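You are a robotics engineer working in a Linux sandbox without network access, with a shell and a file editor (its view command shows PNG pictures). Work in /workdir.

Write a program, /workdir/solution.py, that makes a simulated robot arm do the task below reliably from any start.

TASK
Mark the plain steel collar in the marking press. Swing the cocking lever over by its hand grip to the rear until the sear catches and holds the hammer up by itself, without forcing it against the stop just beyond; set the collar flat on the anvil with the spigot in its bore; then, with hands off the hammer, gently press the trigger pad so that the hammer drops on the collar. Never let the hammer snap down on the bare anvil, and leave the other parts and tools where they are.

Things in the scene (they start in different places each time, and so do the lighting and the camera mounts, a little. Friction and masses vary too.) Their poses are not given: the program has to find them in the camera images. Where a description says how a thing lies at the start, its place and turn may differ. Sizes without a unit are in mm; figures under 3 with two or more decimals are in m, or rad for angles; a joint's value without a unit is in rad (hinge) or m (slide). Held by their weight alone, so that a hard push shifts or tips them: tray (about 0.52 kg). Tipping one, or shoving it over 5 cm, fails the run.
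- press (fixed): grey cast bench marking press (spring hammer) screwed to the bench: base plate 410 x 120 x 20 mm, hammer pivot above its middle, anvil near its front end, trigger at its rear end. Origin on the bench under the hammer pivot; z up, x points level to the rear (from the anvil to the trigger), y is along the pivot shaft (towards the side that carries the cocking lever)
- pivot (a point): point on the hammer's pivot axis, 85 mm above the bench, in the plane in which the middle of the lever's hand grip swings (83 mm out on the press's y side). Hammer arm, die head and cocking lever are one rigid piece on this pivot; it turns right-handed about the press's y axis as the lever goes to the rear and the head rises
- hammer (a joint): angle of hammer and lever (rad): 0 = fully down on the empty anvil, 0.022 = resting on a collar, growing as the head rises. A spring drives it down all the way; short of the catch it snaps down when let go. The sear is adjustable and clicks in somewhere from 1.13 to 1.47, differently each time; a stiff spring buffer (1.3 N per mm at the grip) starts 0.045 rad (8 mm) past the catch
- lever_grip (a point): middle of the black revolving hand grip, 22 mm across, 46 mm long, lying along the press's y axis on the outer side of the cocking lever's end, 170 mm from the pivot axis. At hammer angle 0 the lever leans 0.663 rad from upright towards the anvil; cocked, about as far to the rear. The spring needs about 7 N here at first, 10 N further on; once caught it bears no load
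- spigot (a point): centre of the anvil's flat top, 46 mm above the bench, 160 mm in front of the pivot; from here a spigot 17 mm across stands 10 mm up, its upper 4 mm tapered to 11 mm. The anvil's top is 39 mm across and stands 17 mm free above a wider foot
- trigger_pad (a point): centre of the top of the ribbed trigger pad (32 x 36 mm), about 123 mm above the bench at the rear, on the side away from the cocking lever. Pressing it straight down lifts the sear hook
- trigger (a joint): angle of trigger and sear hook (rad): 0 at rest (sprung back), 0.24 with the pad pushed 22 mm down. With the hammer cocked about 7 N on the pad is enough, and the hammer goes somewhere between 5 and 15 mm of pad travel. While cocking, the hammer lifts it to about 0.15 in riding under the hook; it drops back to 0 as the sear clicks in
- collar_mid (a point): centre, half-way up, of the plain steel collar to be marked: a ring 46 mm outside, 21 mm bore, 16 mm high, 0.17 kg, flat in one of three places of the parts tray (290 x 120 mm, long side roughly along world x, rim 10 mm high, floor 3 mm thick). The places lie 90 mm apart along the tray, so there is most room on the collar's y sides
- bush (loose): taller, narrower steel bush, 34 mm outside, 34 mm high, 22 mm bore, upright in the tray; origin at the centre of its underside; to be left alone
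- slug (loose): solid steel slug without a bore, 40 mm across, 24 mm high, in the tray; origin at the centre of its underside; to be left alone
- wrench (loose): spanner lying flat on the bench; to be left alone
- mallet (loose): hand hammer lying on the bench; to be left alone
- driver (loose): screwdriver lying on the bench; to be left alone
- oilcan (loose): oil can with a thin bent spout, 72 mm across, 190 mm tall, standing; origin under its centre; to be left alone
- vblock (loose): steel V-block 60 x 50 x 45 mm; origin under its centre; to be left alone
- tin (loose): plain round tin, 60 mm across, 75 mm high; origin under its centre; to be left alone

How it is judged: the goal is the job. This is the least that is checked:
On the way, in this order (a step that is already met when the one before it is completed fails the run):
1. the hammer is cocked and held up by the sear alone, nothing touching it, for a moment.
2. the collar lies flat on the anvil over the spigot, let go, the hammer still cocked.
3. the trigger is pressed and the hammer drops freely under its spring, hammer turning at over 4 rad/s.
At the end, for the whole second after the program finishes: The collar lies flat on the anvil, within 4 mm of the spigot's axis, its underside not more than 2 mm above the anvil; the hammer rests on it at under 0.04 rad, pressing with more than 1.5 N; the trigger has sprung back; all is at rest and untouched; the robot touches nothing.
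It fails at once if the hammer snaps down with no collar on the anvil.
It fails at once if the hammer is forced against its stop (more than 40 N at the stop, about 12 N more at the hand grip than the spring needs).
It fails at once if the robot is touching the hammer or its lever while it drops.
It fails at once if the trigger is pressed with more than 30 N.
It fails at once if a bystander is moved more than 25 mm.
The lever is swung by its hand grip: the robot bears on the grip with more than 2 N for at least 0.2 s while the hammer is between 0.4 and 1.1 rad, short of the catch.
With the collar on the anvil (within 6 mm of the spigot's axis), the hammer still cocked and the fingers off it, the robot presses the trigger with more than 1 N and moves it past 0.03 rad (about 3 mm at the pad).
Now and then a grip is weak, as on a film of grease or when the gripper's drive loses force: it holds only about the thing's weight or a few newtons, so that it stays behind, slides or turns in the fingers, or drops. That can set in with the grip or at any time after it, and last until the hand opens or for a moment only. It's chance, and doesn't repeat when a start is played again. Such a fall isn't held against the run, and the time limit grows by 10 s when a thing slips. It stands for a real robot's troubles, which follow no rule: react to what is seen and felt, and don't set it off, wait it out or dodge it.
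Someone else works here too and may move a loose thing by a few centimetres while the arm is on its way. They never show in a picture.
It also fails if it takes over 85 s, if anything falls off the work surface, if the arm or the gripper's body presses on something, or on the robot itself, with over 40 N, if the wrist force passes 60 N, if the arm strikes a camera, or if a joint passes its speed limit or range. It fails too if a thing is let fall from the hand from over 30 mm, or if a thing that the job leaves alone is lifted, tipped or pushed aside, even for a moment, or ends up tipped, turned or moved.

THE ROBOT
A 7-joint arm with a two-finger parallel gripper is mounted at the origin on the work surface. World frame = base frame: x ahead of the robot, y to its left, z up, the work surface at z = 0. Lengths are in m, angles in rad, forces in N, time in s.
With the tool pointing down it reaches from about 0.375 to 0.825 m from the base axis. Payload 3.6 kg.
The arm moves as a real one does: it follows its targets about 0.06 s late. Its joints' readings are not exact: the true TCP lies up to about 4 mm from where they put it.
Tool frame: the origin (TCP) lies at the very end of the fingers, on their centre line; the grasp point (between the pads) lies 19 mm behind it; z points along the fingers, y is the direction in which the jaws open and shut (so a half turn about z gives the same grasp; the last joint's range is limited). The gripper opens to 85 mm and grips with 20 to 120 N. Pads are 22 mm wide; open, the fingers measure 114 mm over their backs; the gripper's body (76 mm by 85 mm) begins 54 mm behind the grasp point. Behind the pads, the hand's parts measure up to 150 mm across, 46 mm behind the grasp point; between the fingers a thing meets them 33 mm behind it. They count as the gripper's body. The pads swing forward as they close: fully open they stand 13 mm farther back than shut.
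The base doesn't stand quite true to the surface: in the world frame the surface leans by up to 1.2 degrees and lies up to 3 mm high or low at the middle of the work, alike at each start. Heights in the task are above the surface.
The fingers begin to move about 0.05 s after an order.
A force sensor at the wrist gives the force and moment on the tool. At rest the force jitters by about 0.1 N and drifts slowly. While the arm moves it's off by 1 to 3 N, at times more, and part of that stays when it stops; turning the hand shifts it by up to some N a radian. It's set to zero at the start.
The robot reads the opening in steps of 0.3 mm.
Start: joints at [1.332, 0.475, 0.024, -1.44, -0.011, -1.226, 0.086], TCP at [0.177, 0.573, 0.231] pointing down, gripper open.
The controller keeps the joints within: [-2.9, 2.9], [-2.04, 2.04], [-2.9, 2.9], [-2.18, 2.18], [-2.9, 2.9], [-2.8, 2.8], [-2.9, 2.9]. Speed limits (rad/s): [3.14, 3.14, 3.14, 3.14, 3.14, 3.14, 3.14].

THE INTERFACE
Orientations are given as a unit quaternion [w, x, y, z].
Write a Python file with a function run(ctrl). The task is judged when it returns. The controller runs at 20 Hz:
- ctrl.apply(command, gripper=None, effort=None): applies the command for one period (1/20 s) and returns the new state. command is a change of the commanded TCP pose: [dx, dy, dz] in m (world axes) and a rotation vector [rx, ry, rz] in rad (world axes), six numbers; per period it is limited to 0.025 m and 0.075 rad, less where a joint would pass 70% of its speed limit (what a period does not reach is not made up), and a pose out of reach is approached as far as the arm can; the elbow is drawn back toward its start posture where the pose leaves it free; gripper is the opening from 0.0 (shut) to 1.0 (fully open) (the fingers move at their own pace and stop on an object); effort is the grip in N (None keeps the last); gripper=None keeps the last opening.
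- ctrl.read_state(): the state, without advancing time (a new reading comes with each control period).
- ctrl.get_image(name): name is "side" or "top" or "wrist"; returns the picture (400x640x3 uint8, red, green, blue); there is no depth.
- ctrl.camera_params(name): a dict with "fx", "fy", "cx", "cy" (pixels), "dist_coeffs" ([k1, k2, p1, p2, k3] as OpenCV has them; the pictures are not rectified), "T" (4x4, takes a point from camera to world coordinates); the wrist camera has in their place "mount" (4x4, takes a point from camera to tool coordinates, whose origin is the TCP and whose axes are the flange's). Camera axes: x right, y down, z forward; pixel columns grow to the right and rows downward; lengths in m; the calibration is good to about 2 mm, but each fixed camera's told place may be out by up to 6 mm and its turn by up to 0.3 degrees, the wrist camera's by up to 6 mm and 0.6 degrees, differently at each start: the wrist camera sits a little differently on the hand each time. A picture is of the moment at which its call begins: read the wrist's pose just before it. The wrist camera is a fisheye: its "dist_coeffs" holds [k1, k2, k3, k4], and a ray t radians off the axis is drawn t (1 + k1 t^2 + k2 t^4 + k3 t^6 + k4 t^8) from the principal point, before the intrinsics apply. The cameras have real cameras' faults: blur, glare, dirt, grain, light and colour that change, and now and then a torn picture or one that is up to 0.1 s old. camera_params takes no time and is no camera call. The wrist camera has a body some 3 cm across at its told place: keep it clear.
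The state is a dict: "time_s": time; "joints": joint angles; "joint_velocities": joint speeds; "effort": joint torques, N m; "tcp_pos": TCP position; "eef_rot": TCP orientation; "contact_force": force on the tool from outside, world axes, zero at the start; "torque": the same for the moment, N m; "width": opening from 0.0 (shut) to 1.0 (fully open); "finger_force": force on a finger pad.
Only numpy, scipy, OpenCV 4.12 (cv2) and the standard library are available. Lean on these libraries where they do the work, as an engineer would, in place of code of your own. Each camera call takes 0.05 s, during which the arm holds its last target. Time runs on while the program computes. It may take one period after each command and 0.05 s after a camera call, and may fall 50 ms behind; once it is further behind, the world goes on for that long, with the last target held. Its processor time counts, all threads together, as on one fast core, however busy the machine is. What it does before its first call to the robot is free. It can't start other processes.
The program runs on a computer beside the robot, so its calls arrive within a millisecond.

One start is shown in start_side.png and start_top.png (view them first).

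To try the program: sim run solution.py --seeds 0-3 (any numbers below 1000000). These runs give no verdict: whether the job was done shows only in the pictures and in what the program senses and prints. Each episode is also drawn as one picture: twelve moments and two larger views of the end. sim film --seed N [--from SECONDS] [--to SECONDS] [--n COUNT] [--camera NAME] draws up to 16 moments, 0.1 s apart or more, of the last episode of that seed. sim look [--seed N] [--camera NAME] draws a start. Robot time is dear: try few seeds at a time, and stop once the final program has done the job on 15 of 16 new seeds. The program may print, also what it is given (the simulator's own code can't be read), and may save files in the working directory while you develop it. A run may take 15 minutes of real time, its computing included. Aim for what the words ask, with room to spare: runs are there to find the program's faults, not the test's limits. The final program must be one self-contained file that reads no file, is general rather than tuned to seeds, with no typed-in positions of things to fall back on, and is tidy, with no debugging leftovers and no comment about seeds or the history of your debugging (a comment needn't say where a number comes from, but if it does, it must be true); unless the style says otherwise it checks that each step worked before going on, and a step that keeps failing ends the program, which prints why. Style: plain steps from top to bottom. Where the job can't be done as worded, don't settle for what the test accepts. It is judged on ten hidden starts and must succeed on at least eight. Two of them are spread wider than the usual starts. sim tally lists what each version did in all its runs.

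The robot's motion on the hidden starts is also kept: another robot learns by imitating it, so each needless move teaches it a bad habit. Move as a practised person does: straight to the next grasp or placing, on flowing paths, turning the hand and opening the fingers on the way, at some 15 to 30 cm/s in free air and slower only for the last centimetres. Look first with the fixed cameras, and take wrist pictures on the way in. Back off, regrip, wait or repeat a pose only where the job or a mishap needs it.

View /workdir/start_side.png

View /workdir/start_top.png

```bash
cd /workdir; ls -la; sim --help; sim run --help; sim look --help; sim film --help; nproc; python3 -c "import cv2,scipy,numpy;print(cv2.__version__,scipy.__version__,numpy.__version__)"; pip list 2>/dev/null
```

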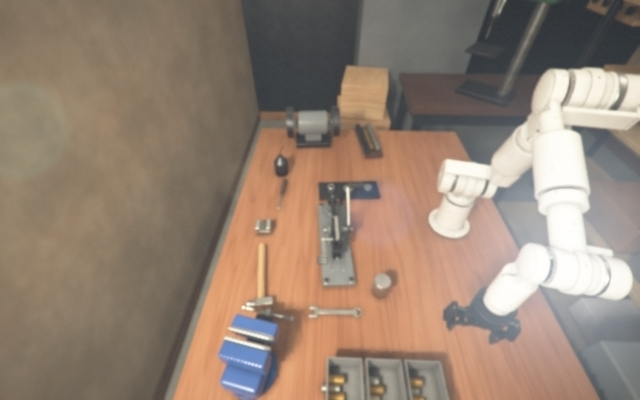

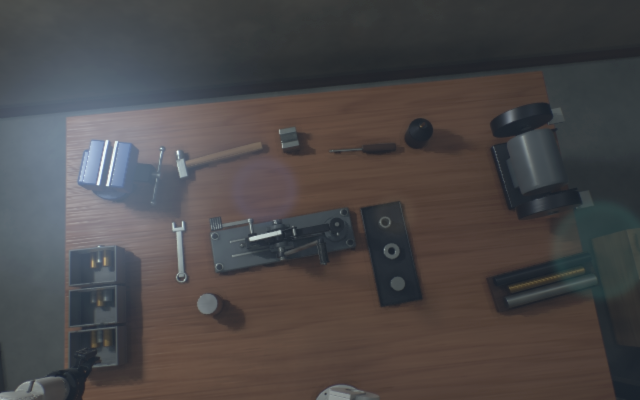

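```text
total 500
drwxr-xr-x  3 agent agent   4096 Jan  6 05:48 .
drwxr-xr-x 23 root  root    4096 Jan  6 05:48 ..
drwxr-xr-x  2 agent agent   4096 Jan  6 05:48 pics
-rw-r--r--  1 agent agent 285000 Jan  1  1970 start_side.png
-rw-r--r--  1 agent agent 209813 Jan  1  1970 start_top.png
usage: sim [-h] {run,look,film,tally} ...

positional arguments:
  {run,look,film,tally}

options:
  -h, --help            show this help message and exit
usage: sim run [-h] [--seeds SEEDS] [--film] program

positional arguments:
  program

options:
  -h, --help     show this help message and exit
  --seeds SEEDS
  --film
usage: sim look [-h] [--seed SEED] [--camera CAMERA]

options:
  -h, --help       show this help message and exit
  --seed SEED
  --camera CAMERA
usage: sim film [-h] [--seed SEED] [--from START] [--to STOP] [--n N]
                [--camera CAMERA]

options:
  -h, --help       show this help message and exit
  --seed SEED
  --from START
  --to STOP
  --n N
  --camera CAMERA
4
4.12.0 1.16.1 2.3.5
```

```bash
cd /workdir; mkdir -p d; cat > probe0.py <<'E'
import numpy as np, cv2, pickle, os, time
def run(ctrl):
    s=ctrl.read_state(); print(s)
    out={'s':s}
    for n in ['top','side','wrist']:
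        p=ctrl.camera_params(n); print(n,p)
        out[n]=(p,[ctrl.get_image(n) for _ in range(3)])
    k=len([f for f in os.listdir('/workdir/d') if f.startswith('s')])
    pickle.dump(out,open('/workdir/d/s%d_%d.pkl'%(k,os.getpid()),'wb'))
E
time sim run probe0.py --seeds 0; ls -la d pics; sim look --seed 1 --camera top; sim tally
```

```text
seed 0: ran (1.75 s)
  peaks (forces smoothed over 0.04 s; joint_speed as a share of its limit): {'wrist_N': 0.3, 'joint_speed': 0.0}
  printed:
    {'time_s': 0.0, 'joints': array([ 1.33540195,  0.47555163,  0.02635294, -1.44382127, -0.01155772,
           -1.22738723,  0.08610859]), 'joint_velocities': array([-4.80344444e-05, -1.05036695e-03, -5.29829309e-04, -7.36259919e-04,
           -2.13472028e-03,  2.22628212e-03,  2.50042426e-04]), 'effort': array([ -0.59598862, -48.04703612,  -2.44200227,  13.75853879,
            -1.67272503,   0.14244378,   0.06610256]), 'tcp_pos': array([0.17327192, 0.57249758, 0.22979782]), 'eef_rot': array([ 0.00120671,  0.80296387,  0.59602216, -0.00227029]), 'contact_force': array([0., 0., 0.]), 'torque': array([-0.00288942, -0.00186898, -0.00434614]), 'finger_force': 0.0, 'width': 1.0010772833723653}
    top {'fx': 507.3555555555556, 'fy': 506.9222222222223, 'cx': 313.5777777777778, 'cy': 194.65555555555554, 'dist_coeffs': array([0., 0., 0., 0., 0.]), 'T': array([[-0.0215397 , -0.97651833,  0.21435484,  0.28531999],
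           [-0.99975299,  0.01986395, -0.00996883,  0.03716038],
           [ 0.00547681, -0.21451662, -0.97670498,  1.45835792],
           [ 0.        ,  0.        ,  0.        ,  1.        ]])}
    side {'fx': 291.73333333333335, 'fy': 291.73333333333335, 'cx': 318.5, 'cy': 200.1, 'dist_coeffs': array([0., 0., 0., 0., 0.]), 'T': array([[-0.99746928, -0.06507211,  0.0286472 ,  0.54228198],
           [-0.06565237,  0.68832505, -0.72242535,  0.85077273],
           [ 0.02729115, -0.72247785, -0.69085523,  0.92970961],
           [ 0.        ,  0.        ,  0.        ,  1.        ]])}
    wrist {'fx': 180.91111111111113, 'fy': 161.01111111111112, 'cx': 319.7611111111111, 'cy': 203.8, 'dist_coeffs': array([-0.01477, -0.03108,  0.00975, -0.00104]), 'mount': array([[-4.21593767e-04, -9.51044191e-01, -3.09054636e-01,
             7.91256630e-02],
           [ 9.99999168e-01, -2.40537464e-05, -1.29011894e-03,
            -1.85779551e-02],
           [ 1.21952620e-03, -3.09054923e-01,  9.51043410e-01,
            -1.44163364e-01],
           [ 0.00000000e+00,  0.00000000e+00,  0.00000000e+00,
             1.00000000e+00]])}
1 run
d:
total 6764
drwxr-xr-x 2 agent agent    4096 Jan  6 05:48 .
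drwxr-xr-x 4 agent agent    4096 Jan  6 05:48 ..
-rw-r--r-- 1 agent agent 6914130 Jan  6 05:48 s0_872.pkl

pics:
total 8
drwxr-xr-x 2 agent agent 4096 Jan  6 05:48 .
drwxr-xr-x 4 agent agent 4096 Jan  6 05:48 ..
picture: /workdir/pics/look_1.png
version 1, probe0.py: 1 runs, on seeds 0; peak wrist force 0 N, highest fall 0 mm, largest shift of a thing to be left alone 0 mm
The program as it stands hasn't run.

real	0m11.952s
user	0m0.056s
sys	0m0.008s
```

```bash
cd /workdir; sim run probe0.py --seeds 1-7 | grep -E "^seed"; ls -tr d; cat > v.py <<'E'
import pickle,glob,cv2,numpy as np,os
fs=sorted(glob.glob('d/s*.pkl'),key=os.path.getmtime)
ims=[]
for f in fs:
    o=pickle.load(open(f,'rb')); ims.append(o['top'][1][0][:,:,::-1]); print(f,o['top'][0]['T'][:3,3],o['side'][0]['T'][:3,3],o['wrist'][0]['mount'][:3,3],o['s']['tcp_pos'])
cv2.imwrite('a.png',np.vstack([np.hstack(ims[i:i+2]) for i in range(0,8,2)]))
o=pickle.load(open(fs[0],'rb'))
cv2.imwrite('b.png',np.vstack([cv2.resize(o['top'][1][0][140:340,160:480,::-1],None,fx=4,fy=4,interpolation=cv2.INTER_CUBIC),cv2.resize(o['wrist'][1][0][:,:,::-1],None,fx=2,fy=2)]))
E
python3 v.py
```

View /workdir/a.png

View /workdir/b.png

```text
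seed 1: ran (1.75 s)
seed 2: ran (1.75 s)
seed 3: ran (1.75 s)
seed 4: ran (1.75 s)
seed 5: ran (1.75 s)
seed 6: ran (1.75 s)
seed 7: ran (1.75 s)
s0_872.pkl
s1_1379.pkl
s2_1385.pkl
s3_1383.pkl
s4_1387.pkl
s5_3152.pkl
s6_3155.pkl
s7_3158.pkl
d/s0_872.pkl [0.28531999 0.03716038 1.45835792] [0.54228198 0.85077273 0.92970961] [ 0.07912566 -0.01857796 -0.14416336] [0.17327192 0.57249758 0.22979782]
d/s1_1379.pkl [0.26805655 0.04789242 1.47953657] [0.54201369 0.86521013 0.94402337] [ 0.07912503 -0.01856861 -0.14416866] [0.17327214 0.57249805 0.22979616]
d/s2_1385.pkl [0.29258549 0.04809537 1.48547359] [0.52183672 0.87463254 0.93045989] [ 0.07912224 -0.01857155 -0.14416669] [0.17327139 0.57249849 0.22979679]
d/s3_1383.pkl [0.26915205 0.03481543 1.48301193] [0.55781408 0.83817692 0.9585902 ] [ 0.07912676 -0.01856877 -0.14416874] [0.17327164 0.57249928 0.22979719]
d/s4_1387.pkl [0.27954545 0.06488684 1.48458616] [0.53853711 0.86930571 0.96579108] [ 0.07912334 -0.01855592 -0.14417564] [0.17327094 0.5724999  0.22979681]
d/s5_3152.pkl [0.27790601 0.05966725 1.47039538] [0.52510262 0.86194108 0.94968791] [ 0.07912301 -0.01856192 -0.14417224] [0.17327096 0.5724966  0.22979676]
d/s6_3155.pkl [0.30509963 0.0336872  1.47268832] [0.54258628 0.85143493 0.94296387] [ 0.07912372 -0.01856995 -0.14416775] [0.17327422 0.57249831 0.2297979 ]
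d/s7_3158.pkl [0.26466987 0.03834504 1.46366231] [0.52407724 0.84666858 0.95038734] [ 0.07912252 -0.01856262 -0.14417179] [0.17327254 0.57249592 0.22979528]
```

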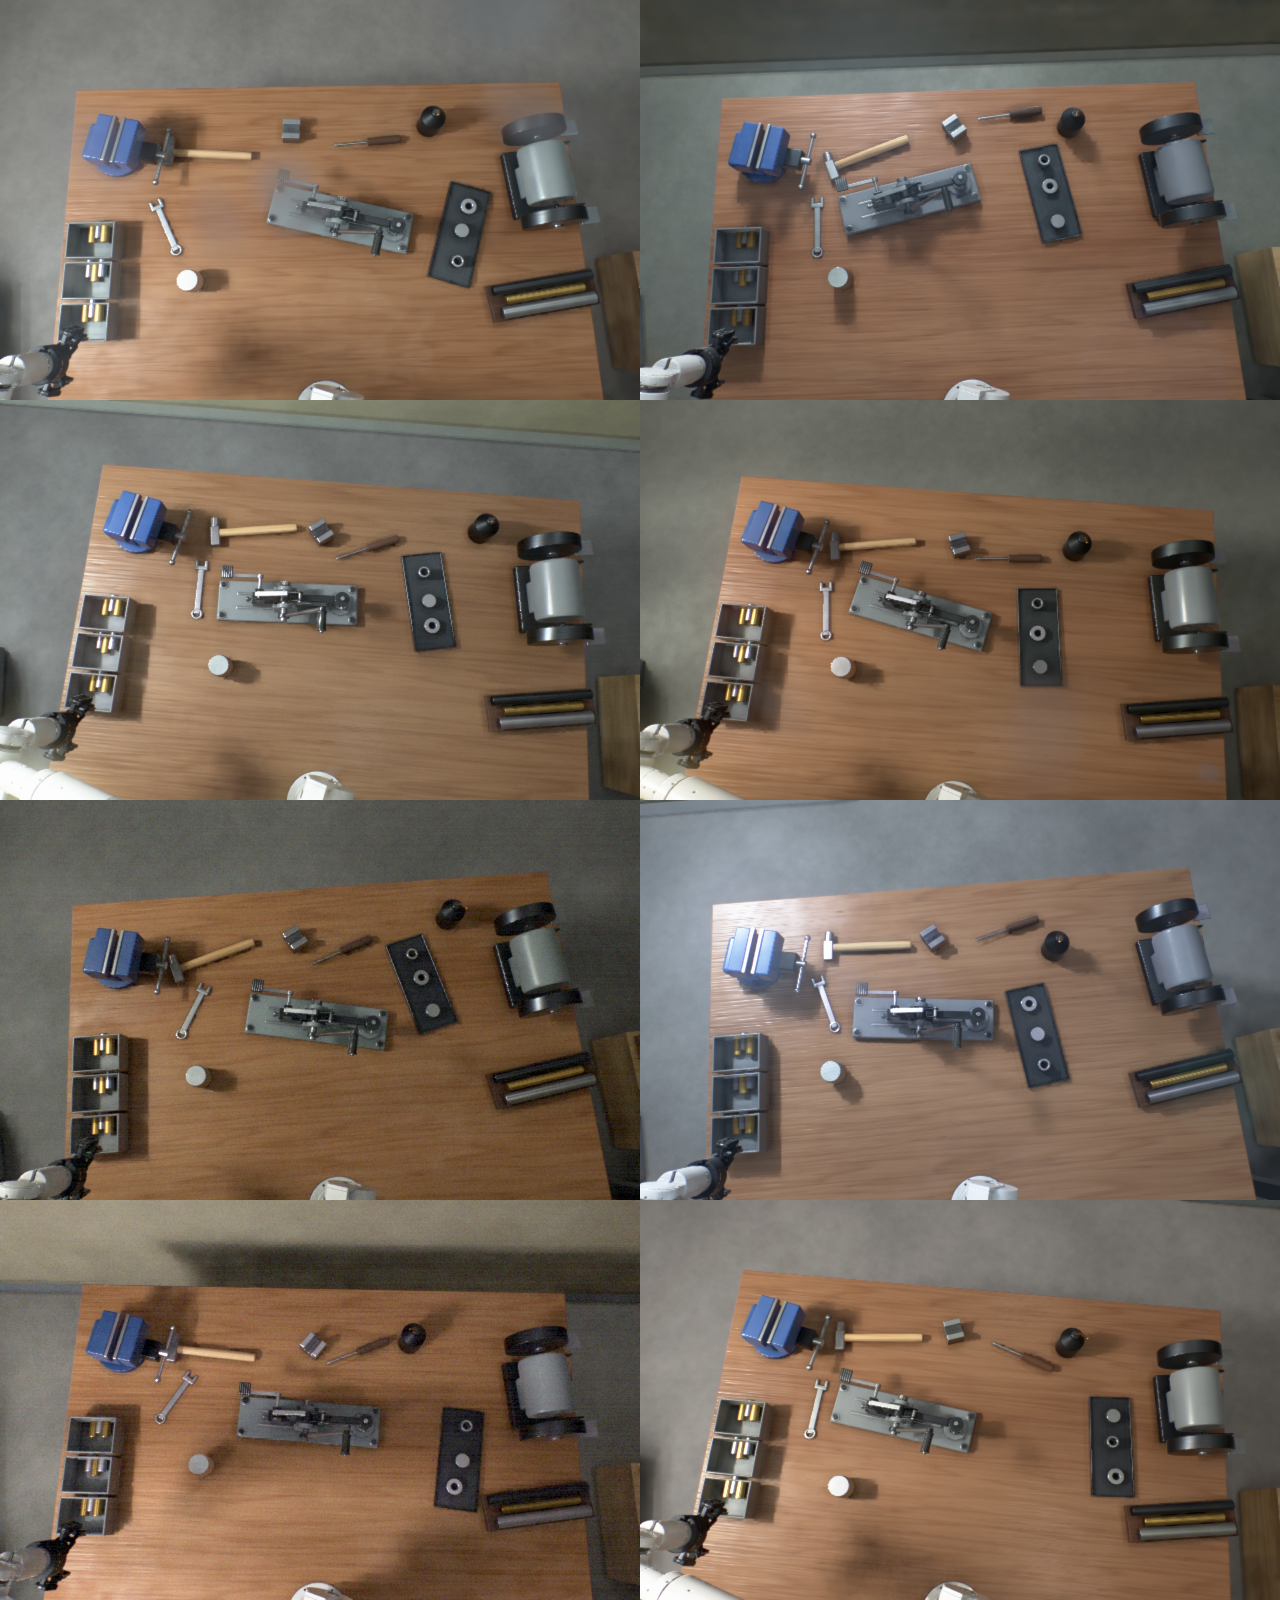

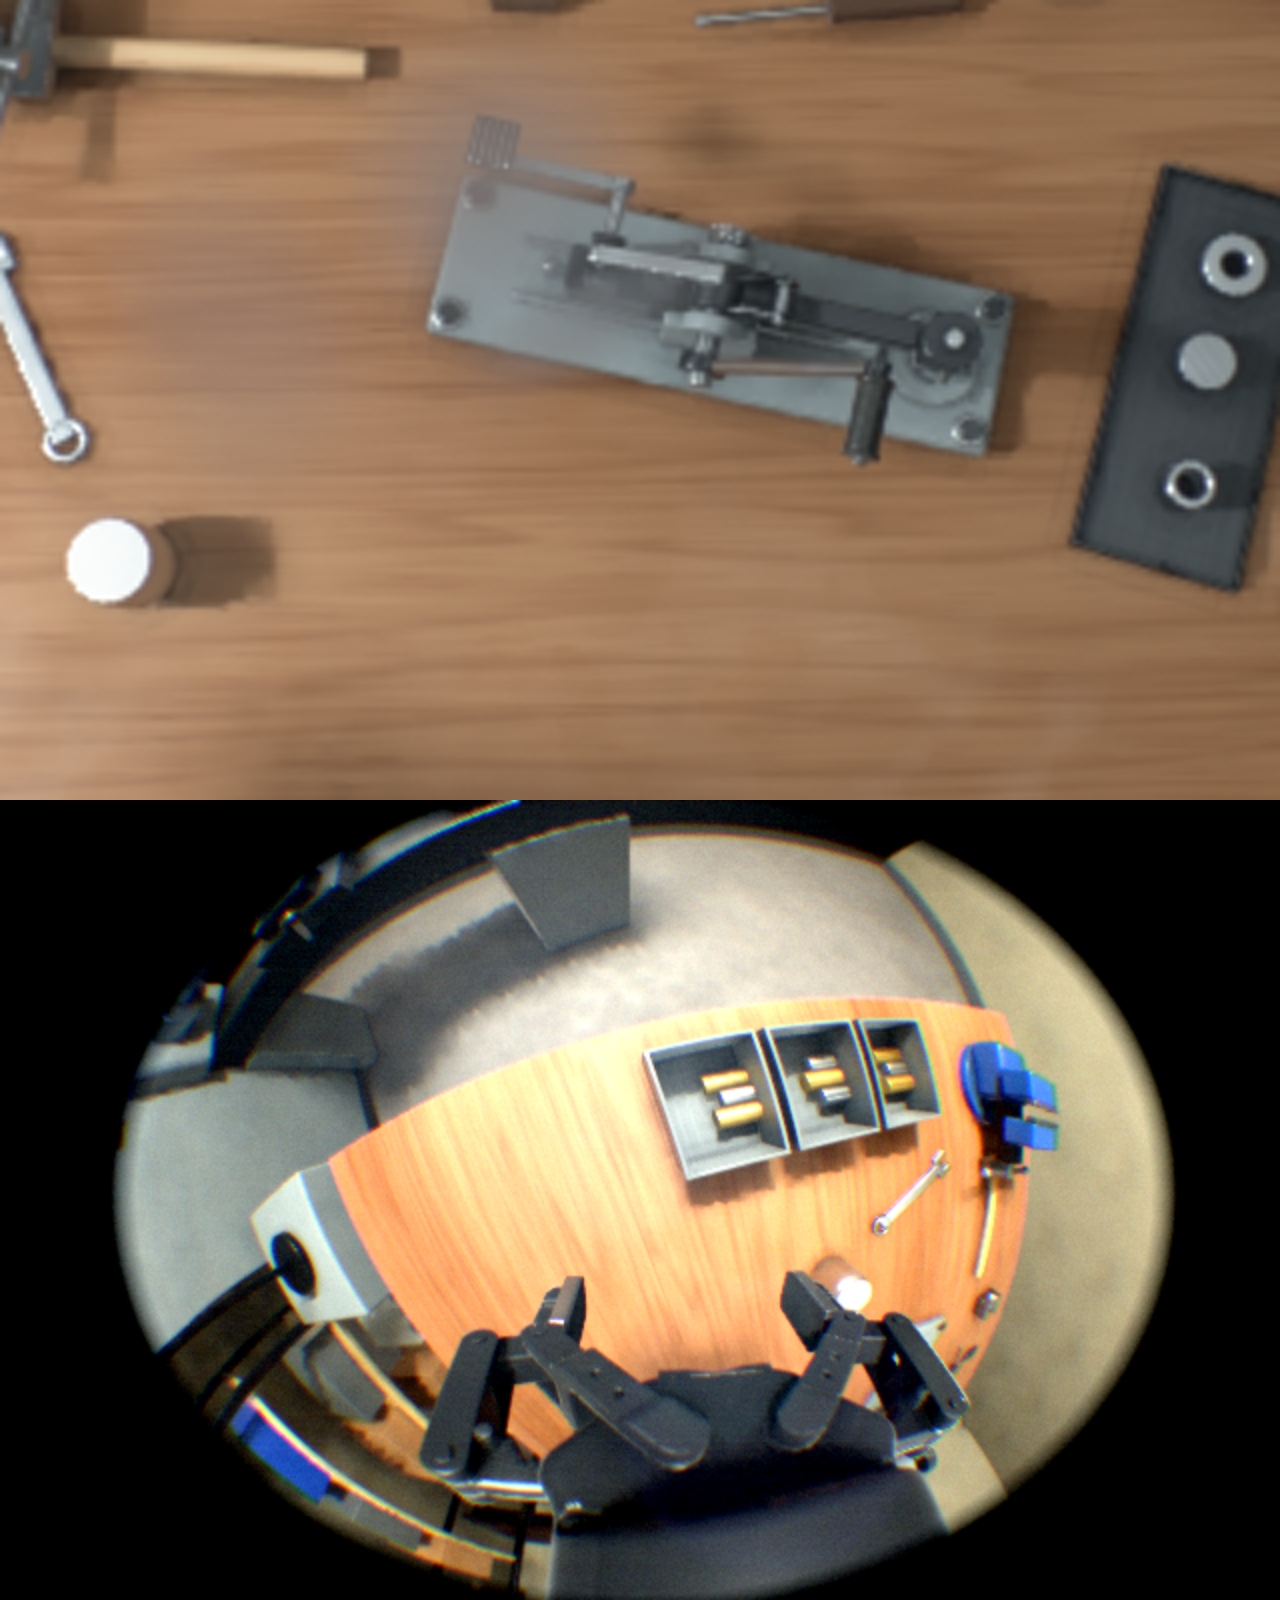

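```bash
cd /workdir; cat > v2.py <<'E'
import pickle,glob,cv2,numpy as np,os
fs=sorted(glob.glob('d/s*.pkl'),key=os.path.getmtime)
def rect(img,p,z,res=0.002):
    xs=np.arange(0.9,0.3,-res); ys=np.arange(0.4,-0.6,-res)
    X,Y=np.meshgrid(xs,ys,indexing='ij'); P=np.stack([X,Y,0*X+z],-1)
    T=p['T']; c=(P-T[:3,3])@T[:3,:3]
    u=c[...,0]/c[...,2]*p['fx']+p['cx']; v=c[...,1]/c[...,2]*p['fy']+p['cy']
    return cv2.remap(img,u.astype('f4'),v.astype('f4'),cv2.INTER_LINEAR)
a=[]
for f in fs:
    o=pickle.load(open(f,'rb')); p,im=o['top']; r=rect(im[0],p,0.02)
    g=cv2.GaussianBlur(r.astype('f4'),(0,0),1)
    ch=(g[...,0]-g[...,2])/(g[...,0]+g[...,2]+10)
    a.append(np.hstack([r[:,:,::-1],cv2.cvtColor(np.clip(ch*400+80,0,255).astype('u1'),cv2.COLOR_GRAY2BGR)]))
cv2.imwrite('a.png',np.vstack([np.hstack(a[i:i+2]) for i in range(0,8,2)]))
cv2.imwrite('b.png',np.vstack([np.hstack([pickle.load(open(f,'rb'))['wrist'][1][0][180:380,180:500,::-1] for f in fs[i:i+2]]) for i in range(0,8,2)]).repeat(2,0).repeat(2,1))
E
python3 v2.py
```

View /workdir/a.png

View /workdir/b.png

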